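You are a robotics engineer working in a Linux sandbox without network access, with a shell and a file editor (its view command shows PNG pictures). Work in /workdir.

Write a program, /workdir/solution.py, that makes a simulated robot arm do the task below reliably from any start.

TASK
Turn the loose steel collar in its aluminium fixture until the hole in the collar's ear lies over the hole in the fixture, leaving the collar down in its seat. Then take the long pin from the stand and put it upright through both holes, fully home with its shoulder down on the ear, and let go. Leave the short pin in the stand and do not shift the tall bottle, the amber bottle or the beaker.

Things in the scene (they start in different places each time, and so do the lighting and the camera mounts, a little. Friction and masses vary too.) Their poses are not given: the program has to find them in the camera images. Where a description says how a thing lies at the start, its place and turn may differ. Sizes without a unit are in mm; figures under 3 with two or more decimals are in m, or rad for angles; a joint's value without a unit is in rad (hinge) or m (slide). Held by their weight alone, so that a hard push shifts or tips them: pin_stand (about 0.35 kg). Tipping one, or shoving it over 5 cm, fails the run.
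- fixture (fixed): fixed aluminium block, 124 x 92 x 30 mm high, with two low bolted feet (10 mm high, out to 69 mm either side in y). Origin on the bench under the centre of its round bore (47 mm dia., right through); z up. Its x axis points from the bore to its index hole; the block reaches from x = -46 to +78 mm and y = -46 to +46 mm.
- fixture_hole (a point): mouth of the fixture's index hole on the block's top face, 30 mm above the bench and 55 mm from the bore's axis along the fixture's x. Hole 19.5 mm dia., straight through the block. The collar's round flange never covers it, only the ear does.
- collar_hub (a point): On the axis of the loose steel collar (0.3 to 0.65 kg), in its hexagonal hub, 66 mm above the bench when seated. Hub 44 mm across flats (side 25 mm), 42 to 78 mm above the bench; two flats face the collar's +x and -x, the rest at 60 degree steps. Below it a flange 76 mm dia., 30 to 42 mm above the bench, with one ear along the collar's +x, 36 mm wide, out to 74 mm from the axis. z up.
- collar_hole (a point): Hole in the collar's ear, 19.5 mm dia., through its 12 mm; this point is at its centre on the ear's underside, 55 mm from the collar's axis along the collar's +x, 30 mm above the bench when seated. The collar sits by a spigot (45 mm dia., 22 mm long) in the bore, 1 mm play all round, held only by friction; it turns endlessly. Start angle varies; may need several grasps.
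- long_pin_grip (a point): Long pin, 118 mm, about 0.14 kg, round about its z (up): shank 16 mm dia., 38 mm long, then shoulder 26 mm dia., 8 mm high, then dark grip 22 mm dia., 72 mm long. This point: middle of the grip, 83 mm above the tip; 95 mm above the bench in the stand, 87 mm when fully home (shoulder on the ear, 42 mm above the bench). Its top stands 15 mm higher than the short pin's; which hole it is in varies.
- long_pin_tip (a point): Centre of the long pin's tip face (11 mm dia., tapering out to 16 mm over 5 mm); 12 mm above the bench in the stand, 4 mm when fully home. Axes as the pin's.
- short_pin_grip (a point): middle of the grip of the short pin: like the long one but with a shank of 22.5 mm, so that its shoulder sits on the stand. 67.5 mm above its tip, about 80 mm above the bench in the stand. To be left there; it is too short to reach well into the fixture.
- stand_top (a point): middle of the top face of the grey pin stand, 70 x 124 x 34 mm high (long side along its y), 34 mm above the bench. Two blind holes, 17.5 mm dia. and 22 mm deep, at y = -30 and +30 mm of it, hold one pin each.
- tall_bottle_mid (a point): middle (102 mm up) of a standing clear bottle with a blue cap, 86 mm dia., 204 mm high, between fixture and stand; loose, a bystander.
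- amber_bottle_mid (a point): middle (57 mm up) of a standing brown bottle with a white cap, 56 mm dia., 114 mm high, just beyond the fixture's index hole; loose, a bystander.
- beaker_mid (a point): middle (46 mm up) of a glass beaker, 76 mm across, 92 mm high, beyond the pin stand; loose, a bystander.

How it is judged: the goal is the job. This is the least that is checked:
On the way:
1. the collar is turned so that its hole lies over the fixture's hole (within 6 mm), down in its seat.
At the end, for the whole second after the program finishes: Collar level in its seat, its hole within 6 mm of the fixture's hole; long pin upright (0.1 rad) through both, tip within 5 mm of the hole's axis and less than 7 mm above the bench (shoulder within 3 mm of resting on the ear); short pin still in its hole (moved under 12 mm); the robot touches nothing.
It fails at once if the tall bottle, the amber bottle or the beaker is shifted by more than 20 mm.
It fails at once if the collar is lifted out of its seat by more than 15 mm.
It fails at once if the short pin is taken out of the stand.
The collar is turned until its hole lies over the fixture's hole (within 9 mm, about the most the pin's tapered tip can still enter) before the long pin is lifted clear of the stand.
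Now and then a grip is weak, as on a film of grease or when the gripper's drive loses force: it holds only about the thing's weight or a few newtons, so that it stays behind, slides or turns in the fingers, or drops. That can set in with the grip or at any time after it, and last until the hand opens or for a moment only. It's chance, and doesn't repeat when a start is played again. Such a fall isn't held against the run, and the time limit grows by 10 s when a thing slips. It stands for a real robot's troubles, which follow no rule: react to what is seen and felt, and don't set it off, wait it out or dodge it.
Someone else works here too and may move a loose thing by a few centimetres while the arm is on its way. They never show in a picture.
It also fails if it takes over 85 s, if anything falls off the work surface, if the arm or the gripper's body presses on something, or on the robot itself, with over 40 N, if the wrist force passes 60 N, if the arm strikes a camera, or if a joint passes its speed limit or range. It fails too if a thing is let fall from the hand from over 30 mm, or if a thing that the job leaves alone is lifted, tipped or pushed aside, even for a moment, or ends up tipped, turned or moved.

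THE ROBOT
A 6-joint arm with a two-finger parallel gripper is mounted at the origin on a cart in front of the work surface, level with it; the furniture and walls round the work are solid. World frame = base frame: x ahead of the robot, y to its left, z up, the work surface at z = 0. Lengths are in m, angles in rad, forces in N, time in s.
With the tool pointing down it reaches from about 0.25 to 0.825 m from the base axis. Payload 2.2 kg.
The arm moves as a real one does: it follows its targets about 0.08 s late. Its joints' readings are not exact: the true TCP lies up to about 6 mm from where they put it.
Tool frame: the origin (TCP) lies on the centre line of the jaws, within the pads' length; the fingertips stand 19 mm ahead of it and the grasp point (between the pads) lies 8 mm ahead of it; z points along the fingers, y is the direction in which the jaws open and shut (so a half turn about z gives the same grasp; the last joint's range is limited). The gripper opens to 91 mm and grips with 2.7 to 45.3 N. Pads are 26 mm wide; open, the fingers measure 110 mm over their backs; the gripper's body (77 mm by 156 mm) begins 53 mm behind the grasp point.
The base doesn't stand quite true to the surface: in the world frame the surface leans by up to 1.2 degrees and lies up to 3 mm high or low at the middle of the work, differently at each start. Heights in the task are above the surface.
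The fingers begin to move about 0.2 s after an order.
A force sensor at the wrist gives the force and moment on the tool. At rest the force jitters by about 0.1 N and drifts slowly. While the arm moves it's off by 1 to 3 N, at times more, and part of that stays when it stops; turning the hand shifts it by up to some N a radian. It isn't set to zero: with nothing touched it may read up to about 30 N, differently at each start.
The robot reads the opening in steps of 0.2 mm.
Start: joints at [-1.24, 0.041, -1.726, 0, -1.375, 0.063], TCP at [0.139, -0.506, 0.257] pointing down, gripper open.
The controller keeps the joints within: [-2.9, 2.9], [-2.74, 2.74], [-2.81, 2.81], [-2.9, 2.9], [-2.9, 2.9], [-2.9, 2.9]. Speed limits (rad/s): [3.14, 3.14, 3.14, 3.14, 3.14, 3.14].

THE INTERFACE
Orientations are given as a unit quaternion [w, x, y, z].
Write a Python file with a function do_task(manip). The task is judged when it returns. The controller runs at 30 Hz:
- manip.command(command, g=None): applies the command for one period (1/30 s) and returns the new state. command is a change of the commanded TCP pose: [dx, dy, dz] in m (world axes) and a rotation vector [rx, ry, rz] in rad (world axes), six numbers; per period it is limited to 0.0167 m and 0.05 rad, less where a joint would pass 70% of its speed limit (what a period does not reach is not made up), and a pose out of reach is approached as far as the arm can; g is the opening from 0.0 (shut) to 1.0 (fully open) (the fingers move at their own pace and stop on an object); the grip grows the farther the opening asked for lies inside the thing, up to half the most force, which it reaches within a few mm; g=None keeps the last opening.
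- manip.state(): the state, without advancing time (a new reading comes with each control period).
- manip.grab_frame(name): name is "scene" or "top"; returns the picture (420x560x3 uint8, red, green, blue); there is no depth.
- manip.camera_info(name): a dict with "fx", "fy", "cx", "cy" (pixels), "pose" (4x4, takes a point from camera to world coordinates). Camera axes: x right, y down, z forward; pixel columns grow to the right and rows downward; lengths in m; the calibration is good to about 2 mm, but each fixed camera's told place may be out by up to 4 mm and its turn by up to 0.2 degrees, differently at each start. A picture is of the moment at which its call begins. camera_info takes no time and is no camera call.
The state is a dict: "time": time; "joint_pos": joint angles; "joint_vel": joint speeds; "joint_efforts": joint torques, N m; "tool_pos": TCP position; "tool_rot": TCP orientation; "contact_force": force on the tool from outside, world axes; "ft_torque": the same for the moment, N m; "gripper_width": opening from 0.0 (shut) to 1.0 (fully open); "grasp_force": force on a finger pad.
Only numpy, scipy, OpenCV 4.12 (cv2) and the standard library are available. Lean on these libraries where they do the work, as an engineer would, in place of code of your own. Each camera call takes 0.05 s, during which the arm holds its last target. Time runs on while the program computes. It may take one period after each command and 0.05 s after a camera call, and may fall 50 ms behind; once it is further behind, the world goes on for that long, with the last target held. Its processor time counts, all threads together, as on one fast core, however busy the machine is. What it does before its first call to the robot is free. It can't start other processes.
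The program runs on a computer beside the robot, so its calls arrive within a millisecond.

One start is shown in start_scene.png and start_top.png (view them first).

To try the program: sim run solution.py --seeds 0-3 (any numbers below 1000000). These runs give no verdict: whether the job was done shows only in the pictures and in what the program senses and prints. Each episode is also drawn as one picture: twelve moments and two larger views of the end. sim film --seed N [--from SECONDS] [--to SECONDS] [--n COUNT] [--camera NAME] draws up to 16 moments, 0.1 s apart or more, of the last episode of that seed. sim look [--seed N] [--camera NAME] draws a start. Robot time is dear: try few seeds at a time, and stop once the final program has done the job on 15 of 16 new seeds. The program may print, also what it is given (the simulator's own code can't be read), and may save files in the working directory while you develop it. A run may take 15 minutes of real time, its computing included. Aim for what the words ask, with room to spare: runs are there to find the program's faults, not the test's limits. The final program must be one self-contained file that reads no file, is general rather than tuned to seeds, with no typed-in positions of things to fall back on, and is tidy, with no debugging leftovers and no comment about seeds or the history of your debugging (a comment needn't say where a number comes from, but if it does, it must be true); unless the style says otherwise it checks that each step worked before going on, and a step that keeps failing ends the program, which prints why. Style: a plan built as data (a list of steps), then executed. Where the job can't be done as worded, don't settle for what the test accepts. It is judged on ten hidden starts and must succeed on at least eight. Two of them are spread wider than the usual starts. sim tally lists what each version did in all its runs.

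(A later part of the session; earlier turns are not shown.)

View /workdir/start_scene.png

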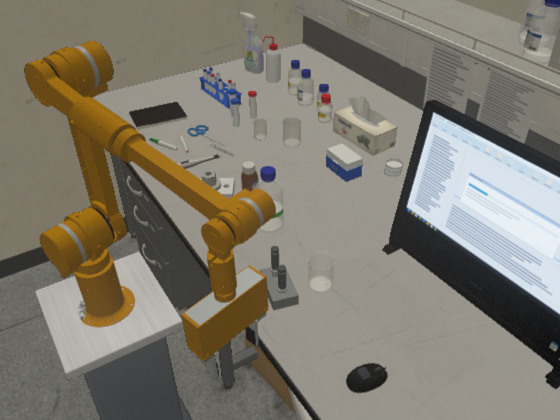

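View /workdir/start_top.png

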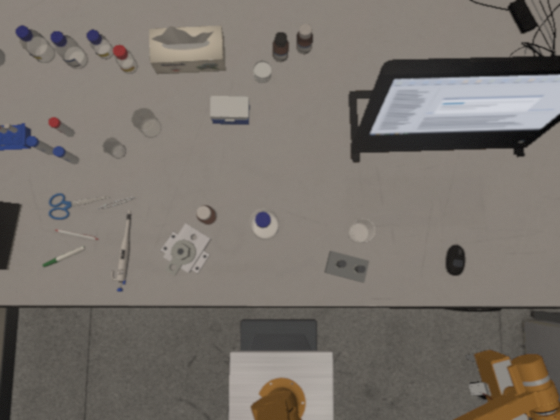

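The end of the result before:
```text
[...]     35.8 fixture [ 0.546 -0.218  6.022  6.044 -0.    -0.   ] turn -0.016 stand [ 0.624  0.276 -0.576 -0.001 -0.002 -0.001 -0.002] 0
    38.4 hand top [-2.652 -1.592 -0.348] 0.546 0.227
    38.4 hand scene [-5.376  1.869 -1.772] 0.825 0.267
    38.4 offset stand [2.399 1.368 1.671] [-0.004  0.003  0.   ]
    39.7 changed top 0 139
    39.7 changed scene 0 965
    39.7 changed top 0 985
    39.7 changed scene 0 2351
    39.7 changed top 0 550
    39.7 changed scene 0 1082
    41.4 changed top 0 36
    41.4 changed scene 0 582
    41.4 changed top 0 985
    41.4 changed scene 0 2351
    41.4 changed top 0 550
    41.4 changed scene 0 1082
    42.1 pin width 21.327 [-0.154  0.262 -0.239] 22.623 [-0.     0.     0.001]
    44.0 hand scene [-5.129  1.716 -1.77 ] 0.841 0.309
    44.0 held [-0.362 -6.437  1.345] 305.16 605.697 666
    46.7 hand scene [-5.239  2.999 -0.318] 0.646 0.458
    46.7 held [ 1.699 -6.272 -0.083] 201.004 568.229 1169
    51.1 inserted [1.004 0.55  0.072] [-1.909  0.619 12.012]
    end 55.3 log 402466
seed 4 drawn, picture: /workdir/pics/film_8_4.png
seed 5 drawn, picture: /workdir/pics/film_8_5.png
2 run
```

```bash
cd /workdir; cat > lg.py <<'E'
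import pickle,sys,numpy as np
np.set_printoptions(precision=1,suppress=True,linewidth=220,sign=' ')
L=pickle.load(open('d/r%s.pkl'%sys.argv[1],'rb'));t0,t1,k=float(sys.argv[2]),float(sys.argv[3]),int(sys.argv[4])
c=np.cumsum([x[0] for x in L['ticks']],0);p0=L['ticks'][0][2]['tool_pos'];f0=None
for i,(d,g,s) in enumerate(L['ticks']):
    if t0<=s['time']<=t1 and i%k==0:
        if f0 is None:f0=s['contact_force'];m0=s['ft_torque']
        print('%.2f'%s['time'],'cmd',(c[i,:3]+p0)*1000,'pos',s['tool_pos']*1000,'yaw %.3f'%(s['joint_pos'][0]-s['joint_pos'][5]),'F',s['contact_force']-f0,'M',(s['ft_torque']-m0)*100,'w %.1f g %.1f'%(s['gripper_width']*91,s['grasp_force']))
E
python3 lg.py 445499 9.4 27.2 8; echo; python3 lg.py 402466 48.6 52 2
```

View /workdir/pics/film_8_5.png

```text
9.40 cmd [ 561.5  180.9   74.7] pos [ 561.5  180.1   75.1] yaw 0.718 F [ 0.  0.  0.] M [ 0.  0.  0.] w 91.0 g 0.0
9.77 cmd [ 561.5  180.9   74.7] pos [ 561.5  180.1   75.1] yaw 0.718 F [-0.1  0.1  0.1] M [-0.5 -0.   0.3] w 87.2 g 0.0
10.03 cmd [ 561.5  180.9   74.7] pos [ 561.5  180.1   75.1] yaw 0.718 F [ 0.   0.1  0.1] M [-0.1 -0.5 -0.6] w 59.0 g 0.0
10.30 cmd [ 561.5  180.9   74.7] pos [ 561.5  180.1   75.1] yaw 0.718 F [-0.   0.1  0.1] M [-0.6  0.2  0.4] w 54.1 g 0.0
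10.57 cmd [ 561.5  180.9   74.7] pos [ 561.4  180.5   75.1] yaw 0.718 F [ 2.  -2.4 -0.4] M [-34.2 -26.1   4.1] w 47.2 g 0.9
10.83 cmd [ 561.6  180.8   74.7] pos [ 561.9  179.9   75.3] yaw 0.718 F [ 1.3 -1.2  1.8] M [ -0.4 -10.8  -3. ] w 43.7 g 22.6
11.10 cmd [ 561.2  181.2   74.7] pos [ 561.9  179.9   75.3] yaw 0.718 F [ 1.1 -1.1  1.8] M [  0.3 -10.1  -3. ] w 43.7 g 22.6
11.37 cmd [ 560.9  181.5   74.7] pos [ 561.8  179.9   75.3] yaw 0.717 F [ 1.9 -4.2  2.5] M [-65.1 -28.8   3.6] w 43.7 g 22.6
11.63 cmd [ 561.4  180.9   74.7] pos [ 561.8  179.9   75.3] yaw 0.717 F [ 2.4 -5.5  2.6] M [-93.2 -41.    3.2] w 43.7 g 22.6
11.90 cmd [ 562.   180.3   74.7] pos [ 561.8  179.9   75.3] yaw 0.717 F [ 2.6 -5.5  2.5] M [-93.7 -41.9   2.8] w 43.7 g 22.6
12.17 cmd [ 562.5  179.7   74.7] pos [ 561.8  179.9   75.3] yaw 0.717 F [ 2.7 -5.6  2.7] M [-93.  -41.    3.3] w 43.7 g 22.6
12.43 cmd [ 563.   179.1   74.7] pos [ 561.9  180.    75.3] yaw 0.718 F [ 3.1 -5.1  2.2] M [-86.9 -53.5  -5.1] w 43.7 g 22.6
12.70 cmd [ 563.5  178.5   74.7] pos [ 561.9  180.    75.3] yaw 0.719 F [ 3.5 -4.7  2.1] M [-84.4 -61.6  -5.4] w 43.7 g 22.6
12.97 cmd [ 564.1  177.9   74.7] pos [ 561.9  179.8   75.2] yaw 0.721 F [ 3.2 -1.6  1.6] M [-26.2 -52.3  -6.7] w 43.7 g 22.6
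13.23 cmd [ 564.6  177.3   74.7] pos [ 562.7  179.    75.1] yaw 0.721 F [-1.1  1.2  2.3] M [ 3.3 30.1 -0.5] w 43.7 g 22.6
13.50 cmd [ 561.6  180.8   74.7] pos [ 563.5  178.5   75.1] yaw 0.718 F [-0.1 -1.   1. ] M [-32.3   0.4   1.2] w 43.7 g 22.6
13.77 cmd [ 561.8  181.    74.7] pos [ 563.2  179.4   75.1] yaw 0.715 F [-0.  -0.8  0.5] M [-23.8  -2.2  -0. ] w 43.7 g 22.6
14.03 cmd [ 562.4  181.5   74.7] pos [ 563.1  179.9   75.2] yaw 0.716 F [-0.2 -4.8  1.7] M [-79.1  22.3  -5.4] w 43.7 g 22.6
14.30 cmd [ 562.2  181.4   74.7] pos [ 563.   180.    75.3] yaw 0.717 F [-0.8 -4.5 -2.2] M [-86.4  27.3  -3.8] w 43.7 g 22.6
14.57 cmd [ 561.6  180.9   74.7] pos [ 562.2  180.1   75.3] yaw 0.717 F [ 2.8 -4.  -5. ] M [-91.2 -59.9  -2.4] w 43.7 g 22.7
14.83 cmd [ 561.   180.3   74.7] pos [ 561.7  179.8   75.6] yaw 0.717 F [ 5.6 -4.7 -6.3] M [-108.3 -124.5   -1.6] w 43.7 g 22.7
15.10 cmd [ 560.4  179.8   74.7] pos [ 561.5  179.8   75.8] yaw 0.717 F [ 6.7 -4.9 -6.8] M [-110.  -148.2   -1.2] w 43.7 g 22.7
15.37 cmd [ 559.8  179.3   74.7] pos [ 561.4  179.7   76.1] yaw 0.717 F [ 8.1 -5.  -6.9] M [-111.2 -174.9   -2.1] w 43.7 g 22.7
15.63 cmd [ 559.2  178.8   74.7] pos [ 561.3  179.6   76.4] yaw 0.717 F [ 9.1 -5.  -7.1] M [-112.5 -203.4   -1.2] w 43.7 g 22.7
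15.90 cmd [ 561.6  180.8   74.7] pos [ 561.2  179.5   76.6] yaw 0.717 F [ 9.1 -4.4 -6.3] M [-100.1 -200.6   -2.7] w 43.7 g 22.7
16.17 cmd [ 562.6  180.2   74.2] pos [ 561.1  179.4   76.2] yaw 0.698 F [ 8.1 -4.6 -3.7] M [-103.2 -183.9    1.2] w 43.7 g 22.7
16.43 cmd [ 563.4  179.8   73.7] pos [ 561.1  179.5   75.4] yaw 0.608 F [ 4.4 -3.4 -1.8] M [-69.9 -93.    4.6] w 43.7 g 22.6
16.70 cmd [ 563.5  179.6   73.6] pos [ 561.   179.7   75.3] yaw 0.457 F [ 2.1 -1.9 -0.3] M [-12.1 -14.5   4.9] w 43.7 g 22.6
16.97 cmd [ 563.5  179.6   73.6] pos [ 561.   179.7   75.2] yaw 0.254 F [-0.9 -1.5  0.6] M [-2.3 14.5  4.6] w 43.7 g 22.6
17.23 cmd [ 563.5  179.6   73.6] pos [ 561.1  179.7   75.2] yaw 0.012 F [ 1.8 -0.9 -0.6] M [  6.9 -41.3   5. ] w 43.7 g 22.6
17.50 cmd [ 563.7  179.8   73.5] pos [ 561.3  180.1   75.3] yaw -0.258 F [ 1.1  2.2 -1.5] M [ 53.8 -48.8   6. ] w 43.7 g 22.6
17.77 cmd [ 563.9  180.    73.4] pos [ 561.6  180.6   75.3] yaw -0.544 F [ 2.4  2.3 -2.1] M [ 67.6 -62.    7.4] w 43.7 g 22.6
18.03 cmd [ 564.2  180.4   73.2] pos [ 562.   181.1   75.3] yaw -0.836 F [ 0.4  2.3 -1. ] M [ 64.9 -62.1   8.2] w 43.7 g 22.6
18.30 cmd [ 564.5  180.7   73. ] pos [ 562.5  181.4   75.3] yaw -1.122 F [-1.   1.9 -3.3] M [ 62.1 -60.4  10.5] w 43.7 g 22.6
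18.57 cmd [ 564.8  181.    72.9] pos [ 563.   181.6   75.3] yaw -1.390 F [-0.8  3.5 -1.9] M [ 55.7 -70.   11.3] w 43.7 g 22.6
18.83 cmd [ 565.1  181.2   72.8] pos [ 563.4  181.7   75.3] yaw -1.630 F [ 0.5  2.3 -1.4] M [ 27.1 -69.9  11.8] w 43.7 g 22.6
19.10 cmd [ 565.4  181.3   72.8] pos [ 563.7  181.8   75.3] yaw -1.829 F [ 0.3  1.8 -0.4] M [  3.1 -63.2  12.9] w 43.7 g 22.6
19.37 cmd [ 565.6  181.4   72.8] pos [ 564.   181.9   75.3] yaw -1.977 F [-1.1  1.6  1. ] M [ -5.6 -46.7  13. ] w 43.7 g 22.6
19.63 cmd [ 565.7  181.4   72.8] pos [ 564.2  181.9   75.2] yaw -2.063 F [-2.9  0.1  4.4] M [-42.9  13.4  14.3] w 43.7 g 22.6
19.90 cmd [ 565.7  181.3   73.3] pos [ 564.7  182.2   75.1] yaw -2.081 F [-5.4  1.1  6.4] M [-43.   48.   10.8] w 43.7 g 22.6
20.17 cmd [ 565.7  181.3   73.5] pos [ 564.7  182.2   75.1] yaw -2.081 F [-5.2  1.1  6.2] M [-41.8  46.2  10. ] w 43.7 g 22.6
20.43 cmd [ 566.3  181.    73.5] pos [ 564.7  182.2   75.1] yaw -2.081 F [-5.3  1.1  5.9] M [-43.9  47.9  10.4] w 43.7 g 22.6
20.70 cmd [ 567.   180.6   73.5] pos [ 565.2  182.4   75.1] yaw -2.081 F [-6.4  1.1  5.8] M [-47.3  49.    2.3] w 43.7 g 22.6
20.97 cmd [ 567.7  180.2   73.5] pos [ 565.7  182.6   75.1] yaw -2.081 F [-5.7  1.1  5.5] M [-42.9  42.1   2.9] w 43.7 g 22.6
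21.23 cmd [ 568.4  179.8   73.5] pos [ 566.3  182.5   75.1] yaw -2.082 F [-7.2  2.8  5.9] M [-14.4  58.9   4. ] w 43.7 g 22.6
21.50 cmd [ 568.4  179.8   73.5] pos [ 566.4  182.4   75.1] yaw -2.081 F [-8.8  2.7  6.8] M [-28.2  60.6   1.4] w 43.7 g 22.6
21.77 cmd [ 567.7  180.2   73.5] pos [ 566.4  182.4   75.1] yaw -2.081 F [-8.8  2.8  6.7] M [-29.   60.8   1.6] w 43.7 g 22.6
22.03 cmd [ 567.   180.6   73.5] pos [ 566.4  182.4   75.1] yaw -2.081 F [-8.7  2.9  6.7] M [-28.8  61.1   2. ] w 43.7 g 22.6
22.30 cmd [ 566.3  181.    73.5] pos [ 566.4  182.4   75.1] yaw -2.081 F [-8.9  2.8  6.8] M [-27.9  60.    2.1] w 43.7 g 22.6
22.57 cmd [ 565.6  181.4   73.5] pos [ 566.4  182.4   75.1] yaw -2.082 F [-8.6  2.7  6.6] M [-27.5  56.8  12.3] w 43.7 g 22.6
22.83 cmd [ 564.9  181.8   73.5] pos [ 566.4  182.4   75.1] yaw -2.082 F [-8.3  2.8  6.4] M [-25.2  52.6  17.8] w 43.7 g 22.6
23.10 cmd [ 564.2  182.2   73.5] pos [ 566.4  182.5   75.1] yaw -2.083 F [-7.4  1.5  6. ] M [-47.5  39.   14.1] w 43.7 g 22.6
23.37 cmd [ 563.5  182.6   73.5] pos [ 565.3  182.1   75.1] yaw -2.085 F [-3.2  2.   2.7] M [-17.9 -19.3  12.4] w 43.7 g 22.6
23.63 cmd [ 562.8  182.9   73.5] pos [ 564.3  182.1   75.2] yaw -2.085 F [-0.4  0.4  3.6] M [-49.3 -48.4  14.1] w 43.7 g 22.6
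23.90 cmd [ 565.7  181.3   73.5] pos [ 564.2  182.2   75.2] yaw -2.083 F [ 0.2 -0.1  4.2] M [-64.8 -60.8   9.4] w 43.7 g 22.6
24.17 cmd [ 565.3  180.7   73.5] pos [ 564.3  182.2   75.1] yaw -2.083 F [-0.5  1.9 10.1] M [-39.4 -54.7  10.5] w 43.7 g 22.6
24.43 cmd [ 564.9  180.    73.5] pos [ 564.3  182.2   75.1] yaw -2.082 F [-0.7  2.8 10.6] M [-25.4 -57.1   6.4] w 43.7 g 22.6
24.70 cmd [ 564.5  179.3   73.5] pos [ 564.3  182.2   75.1] yaw -2.082 F [-1.3  4.1 11.5] M [ -9.2 -55.3   4.3] w 43.7 g 22.6
24.97 cmd [ 564.9  180.    73.5] pos [ 564.3  182.2   75.1] yaw -2.082 F [-1.4  3.9 11.5] M [-10.6 -56.5   4.4] w 43.7 g 22.6
25.23 cmd [ 565.3  180.7   73.5] pos [ 564.3  182.2   75.1] yaw -2.082 F [-1.4  4.1 11.6] M [-10.  -56.1   4.8] w 43.7 g 22.6
25.50 cmd [ 565.7  181.4   73.5] pos [ 564.3  182.2   75.1] yaw -2.082 F [-2.9  3.   9.2] M [-24.2 -31.1   4. ] w 43.7 g 22.6
25.77 cmd [ 566.1  182.1   73.5] pos [ 564.3  182.2   75.1] yaw -2.082 F [-7.9  1.8 13.9] M [-48.   52.9   3. ] w 43.7 g 22.6
26.03 cmd [ 566.5  182.8   73.5] pos [ 564.9  182.4   75.1] yaw -2.083 F [-7.1  0.9 14. ] M [-63.6  54.1   4.2] w 43.7 g 22.6
26.30 cmd [ 566.9  183.5   73.5] pos [ 565.3  182.5   75. ] yaw -2.083 F [-7.   1.1 13.4] M [-66.1  39.2   3.8] w 43.7 g 22.6
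26.57 cmd [ 567.3  184.2   73.5] pos [ 565.9  182.7   75. ] yaw -2.084 F [-7.4  0.9 13.3] M [-67.5  39.5   4.1] w 43.7 g 22.6
26.83 cmd [ 567.7  184.9   73.5] pos [ 566.2  182.9   75. ] yaw -2.085 F [-8.6  0.7 14. ] M [-76.4  47.3   6.9] w 43.7 g 22.6

48.61 cmd [ 602.7 -234.2  133.8] pos [ 602.3 -235.   134. ] yaw -0.261 F [ 0.  0.  0.] M [ 0.  0.  0.] w 21.3 g 22.6
48.67 cmd [ 602.7 -234.2  133.8] pos [ 602.3 -235.   134. ] yaw -0.261 F [ 0.1 -0.2 -0.3] M [ 0.2  0.   0. ] w 21.3 g 22.6
48.74 cmd [ 602.8 -234.   133.8] pos [ 602.3 -235.   134. ] yaw -0.261 F [-0.  -0.3 -0.1] M [-0.6  1.2  1.4] w 21.3 g 22.6
48.81 cmd [ 603.1 -233.5  133.8] pos [ 602.5 -234.6  134. ] yaw -0.260 F [ 0.  -0.6  0.1] M [-0.7 -0.5  0.7] w 21.3 g 22.6
48.88 cmd [ 603.1 -233.5  132.1] pos [ 602.8 -233.8  133.9] yaw -0.259 F [-0.5  0.2 -0.1] M [ 3.4  4.7  0.8] w 21.3 g 22.6
48.94 cmd [ 603.1 -233.5  130.5] pos [ 603.7 -233.7  133.9] yaw -0.259 F [-0.4 -0.8 -0.5] M [-1.5 -0.7  0.9] w 21.3 g 22.6
49.01 cmd [ 603.1 -233.5  128.8] pos [ 604.3 -233.8  133.3] yaw -0.259 F [-0.2  0.   0. ] M [-1.5 -1.4  0.6] w 21.3 g 22.6
49.08 cmd [ 603.1 -233.5  127.1] pos [ 604.  -233.7  131.3] yaw -0.259 F [-0.   0.7  0. ] M [ 0.  -0.3  0.6] w 21.3 g 22.6
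49.14 cmd [ 603.1 -233.5  125.5] pos [ 603.6 -233.6  129. ] yaw -0.259 F [ 1.1  0.7 -0.4] M [-0.6 -1.4  0.1] w 21.3 g 22.6
49.21 cmd [ 603.1 -233.5  123.8] pos [ 603.4 -233.5  126.8] yaw -0.259 F [ 0.3  0.2 -0.5] M [ 1.1  0.4 -0.4] w 21.3 g 22.6
49.27 cmd [ 603.1 -233.5  122.1] pos [ 603.3 -233.5  124.9] yaw -0.259 F [ 0.1  0.2 -0.2] M [-1.   0.5  1.5] w 21.3 g 22.6
49.34 cmd [ 603.1 -233.5  120.5] pos [ 603.3 -233.5  123.2] yaw -0.259 F [ 0.1 -0.  -0.1] M [-1.1 -1.1  0.6] w 21.3 g 22.6
49.41 cmd [ 603.1 -233.5  118.8] pos [ 603.3 -233.5  121.5] yaw -0.260 F [ 0.2 -0.3  0.5] M [ 0.4 -0.5 -0.5] w 21.3 g 22.6
49.48 cmd [ 603.1 -233.5  117.1] pos [ 603.3 -233.5  119.7] yaw -0.260 F [ 0.2 -0.2 -0.5] M [-0.9  0.3  1.4] w 21.3 g 22.6
49.54 cmd [ 603.1 -233.5  115.5] pos [ 603.3 -233.5  118.1] yaw -0.260 F [ 0.2 -0.3 -0.5] M [-0.7 -0.5  0.6] w 21.3 g 22.6
49.61 cmd [ 603.1 -233.5  113.8] pos [ 603.3 -233.5  116.4] yaw -0.260 F [ 0.6  0.  -0.4] M [ 0.3 -0.7 -0. ] w 21.3 g 22.6
49.67 cmd [ 603.1 -233.5  112.1] pos [ 603.2 -233.5  114.7] yaw -0.260 F [-0.2 -0.  -0.4] M [-0.5 -0.6  0.2] w 21.3 g 22.6
49.74 cmd [ 603.1 -233.5  110.5] pos [ 603.2 -233.5  113. ] yaw -0.260 F [-0.1 -0.   0.3] M [ 0.7 -0.3  1. ] w 21.3 g 22.6
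49.81 cmd [ 603.1 -233.5  108.8] pos [ 603.2 -233.5  111.3] yaw -0.260 F [ 0.3 -0.6  0.5] M [ 0.2  0.2  1.9] w 21.3 g 22.6
49.88 cmd [ 603.1 -233.5  107.1] pos [ 603.2 -233.5  109.7] yaw -0.260 F [-0.  -0.2 -0.1] M [-0.4 -0.4  0.9] w 21.3 g 22.6
49.94 cmd [ 603.1 -233.5  105.5] pos [ 603.2 -233.5  108. ] yaw -0.260 F [ 0.6 -0.3 -0. ] M [ 1.9 -0.2  0.5] w 21.3 g 22.6
50.01 cmd [ 603.1 -233.5  103.8] pos [ 603.2 -233.5  106.3] yaw -0.260 F [ 0.2 -0.1  0.1] M [-1.5  0.3  1.2] w 21.3 g 22.6
50.08 cmd [ 603.1 -233.5  102.1] pos [ 603.2 -233.5  104.7] yaw -0.260 F [ 0.1  0.4 -0.1] M [-1.7 -2.4 -0.7] w 21.3 g 22.6
50.14 cmd [ 603.1 -233.5  100.5] pos [ 603.2 -233.5  103. ] yaw -0.260 F [ 0.2  0.  -0.5] M [ 0.4 -1.5 -0.1] w 21.3 g 22.6
50.21 cmd [ 603.1 -233.5   98.8] pos [ 603.2 -233.5  101.3] yaw -0.260 F [-0.5 -0.2 -0.2] M [ 1.1 -0.2  0.5] w 21.3 g 22.6
50.27 cmd [ 603.1 -233.5   97.1] pos [ 603.2 -233.5   99.7] yaw -0.260 F [ 0.1 -0.2 -0.4] M [-0.9 -0.9  0.2] w 21.3 g 22.6
50.34 cmd [ 603.1 -233.5   95.5] pos [ 603.2 -233.5   98. ] yaw -0.260 F [ 0.1  0.5 -0.6] M [ 0.  -1.7 -0.5] w 21.3 g 22.6
50.41 cmd [ 603.1 -233.5   93.8] pos [ 603.2 -233.5   96.3] yaw -0.260 F [ 0.  -0.   0.2] M [ 2.2 -1.6 -1. ] w 21.3 g 22.6
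50.48 cmd [ 603.1 -233.5   92.1] pos [ 603.2 -233.5   94.7] yaw -0.260 F [-0.2  0.3 -0.5] M [ 1.3 -1.5 -0.4] w 21.3 g 22.6
50.54 cmd [ 603.1 -233.5   90.5] pos [ 603.2 -233.5   93. ] yaw -0.260 F [ 0.   0.3 -0.7] M [ 0.3 -1.  -0.3] w 21.3 g 22.6
50.61 cmd [ 603.1 -233.5   88.8] pos [ 603.2 -233.5   91.3] yaw -0.260 F [-0.3  0.1 -0.3] M [ 0.5 -1.8 -0.4] w 21.3 g 22.6
50.67 cmd [ 603.1 -233.5   87.1] pos [ 603.2 -233.5   89.7] yaw -0.260 F [-0.6  0.5 -0.1] M [ 0.2 -1.3 -0.8] w 21.3 g 22.6
50.74 cmd [ 603.1 -233.5   85.5] pos [ 603.2 -233.5   88. ] yaw -0.260 F [ 0.4  0.1 -0.5] M [-0.2 -1.   1. ] w 21.3 g 22.6
50.81 cmd [ 603.1 -233.5   83.8] pos [ 603.2 -233.5   86.3] yaw -0.260 F [ 0.4 -0.1  0.1] M [-1.1 -0.6  0.8] w 21.3 g 22.6
50.88 cmd [ 603.1 -233.5   83. ] pos [ 603.7 -233.7   85.9] yaw -0.260 F [-1.3  0.2 11.5] M [ 19.4  32.4   2.9] w 21.5 g 22.6
50.94 cmd [ 603.  -233.4   83.2] pos [ 603.7 -233.7   85.9] yaw -0.260 F [-2.   0.4 11.7] M [ 21.5  43.4   1.9] w 21.5 g 22.6
51.01 cmd [ 602.9 -233.4   83.5] pos [ 603.7 -233.7   85.9] yaw -0.260 F [-2.   0.5 11.9] M [ 21.9  43.3   2.3] w 21.5 g 22.6
51.08 cmd [ 602.9 -233.4   83.7] pos [ 603.7 -233.7   85.9] yaw -0.260 F [-1.8  0.6 11.8] M [ 20.8  43.7   2.8] w 21.5 g 22.6
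51.14 cmd [ 602.8 -233.4   83.9] pos [ 603.7 -233.7   85.9] yaw -0.260 F [-1.9  0.4 11.9] M [ 22.2  43.    3.3] w 21.5 g 22.6
51.21 cmd [ 602.8 -233.4   83.9] pos [ 603.7 -233.7   85.9] yaw -0.260 F [-1.8  0.6 11.8] M [ 22.1  43.6   2.2] w 21.5 g 22.6
51.27 cmd [ 602.8 -233.4   83.9] pos [ 603.7 -233.7   85.9] yaw -0.260 F [-1.8  0.6 11.8] M [ 21.5  43.7   3.4] w 21.5 g 22.6
51.34 cmd [ 602.8 -233.4   83.9] pos [ 603.7 -233.7   85.9] yaw -0.260 F [-2.   0.6 11.8] M [ 21.1  43.1   2.6] w 21.5 g 22.6
51.41 cmd [ 602.8 -233.4   83.9] pos [ 603.5 -233.6   85.2] yaw -0.260 F [ 0.1  0.1  1.4] M [-1.  -2.8  0.5] w 25.1 g 0.0
51.48 cmd [ 602.8 -233.4   83.9] pos [ 603.2 -233.5   84.9] yaw -0.260 F [ 0.1 -0.2  1.2] M [-0.6 -1.   1.1] w 31.7 g 0.0
51.54 cmd [ 602.8 -233.4   83.9] pos [ 603.1 -233.4   84.8] yaw -0.260 F [ 0.   0.1  1.1] M [-0.6 -1.   0.3] w 37.6 g 0.0
51.61 cmd [ 602.8 -233.4   83.9] pos [ 603.1 -233.4   84.7] yaw -0.260 F [ 0.1  0.1  1.1] M [-0.1 -0.4  0. ] w 39.4 g 0.0
51.67 cmd [ 602.8 -233.4   83.9] pos [ 603.1 -233.4   84.7] yaw -0.260 F [ 0.1  0.2  1.1] M [ 0.1 -0.7 -0.6] w 39.9 g 0.0
51.74 cmd [ 602.8 -233.4   83.9] pos [ 603.1 -233.4   84.7] yaw -0.260 F [ 0.2  0.1  1.2] M [-1.2 -1.3 -0.5] w 39.9 g 0.0
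51.81 cmd [ 602.8 -233.4   87.7] pos [ 603.1 -233.4   84.7] yaw -0.260 F [ 0.2  0.1  0.9] M [ 0.1 -1.2  0.4] w 40.1 g 0.0
51.88 cmd [ 602.8 -233.4   98.1] pos [ 602.7 -233.3   85. ] yaw -0.260 F [ 0.8 -0.  -0.3] M [-2.8 -9.3  0.1] w 40.1 g 0.0
51.94 cmd [ 602.8 -233.4  113.6] pos [ 599.  -232.1   89.8] yaw -0.260 F [-0.7  0.6 -0.5] M [-0.1  2.2 -0.5] w 40.1 g 0.0
```

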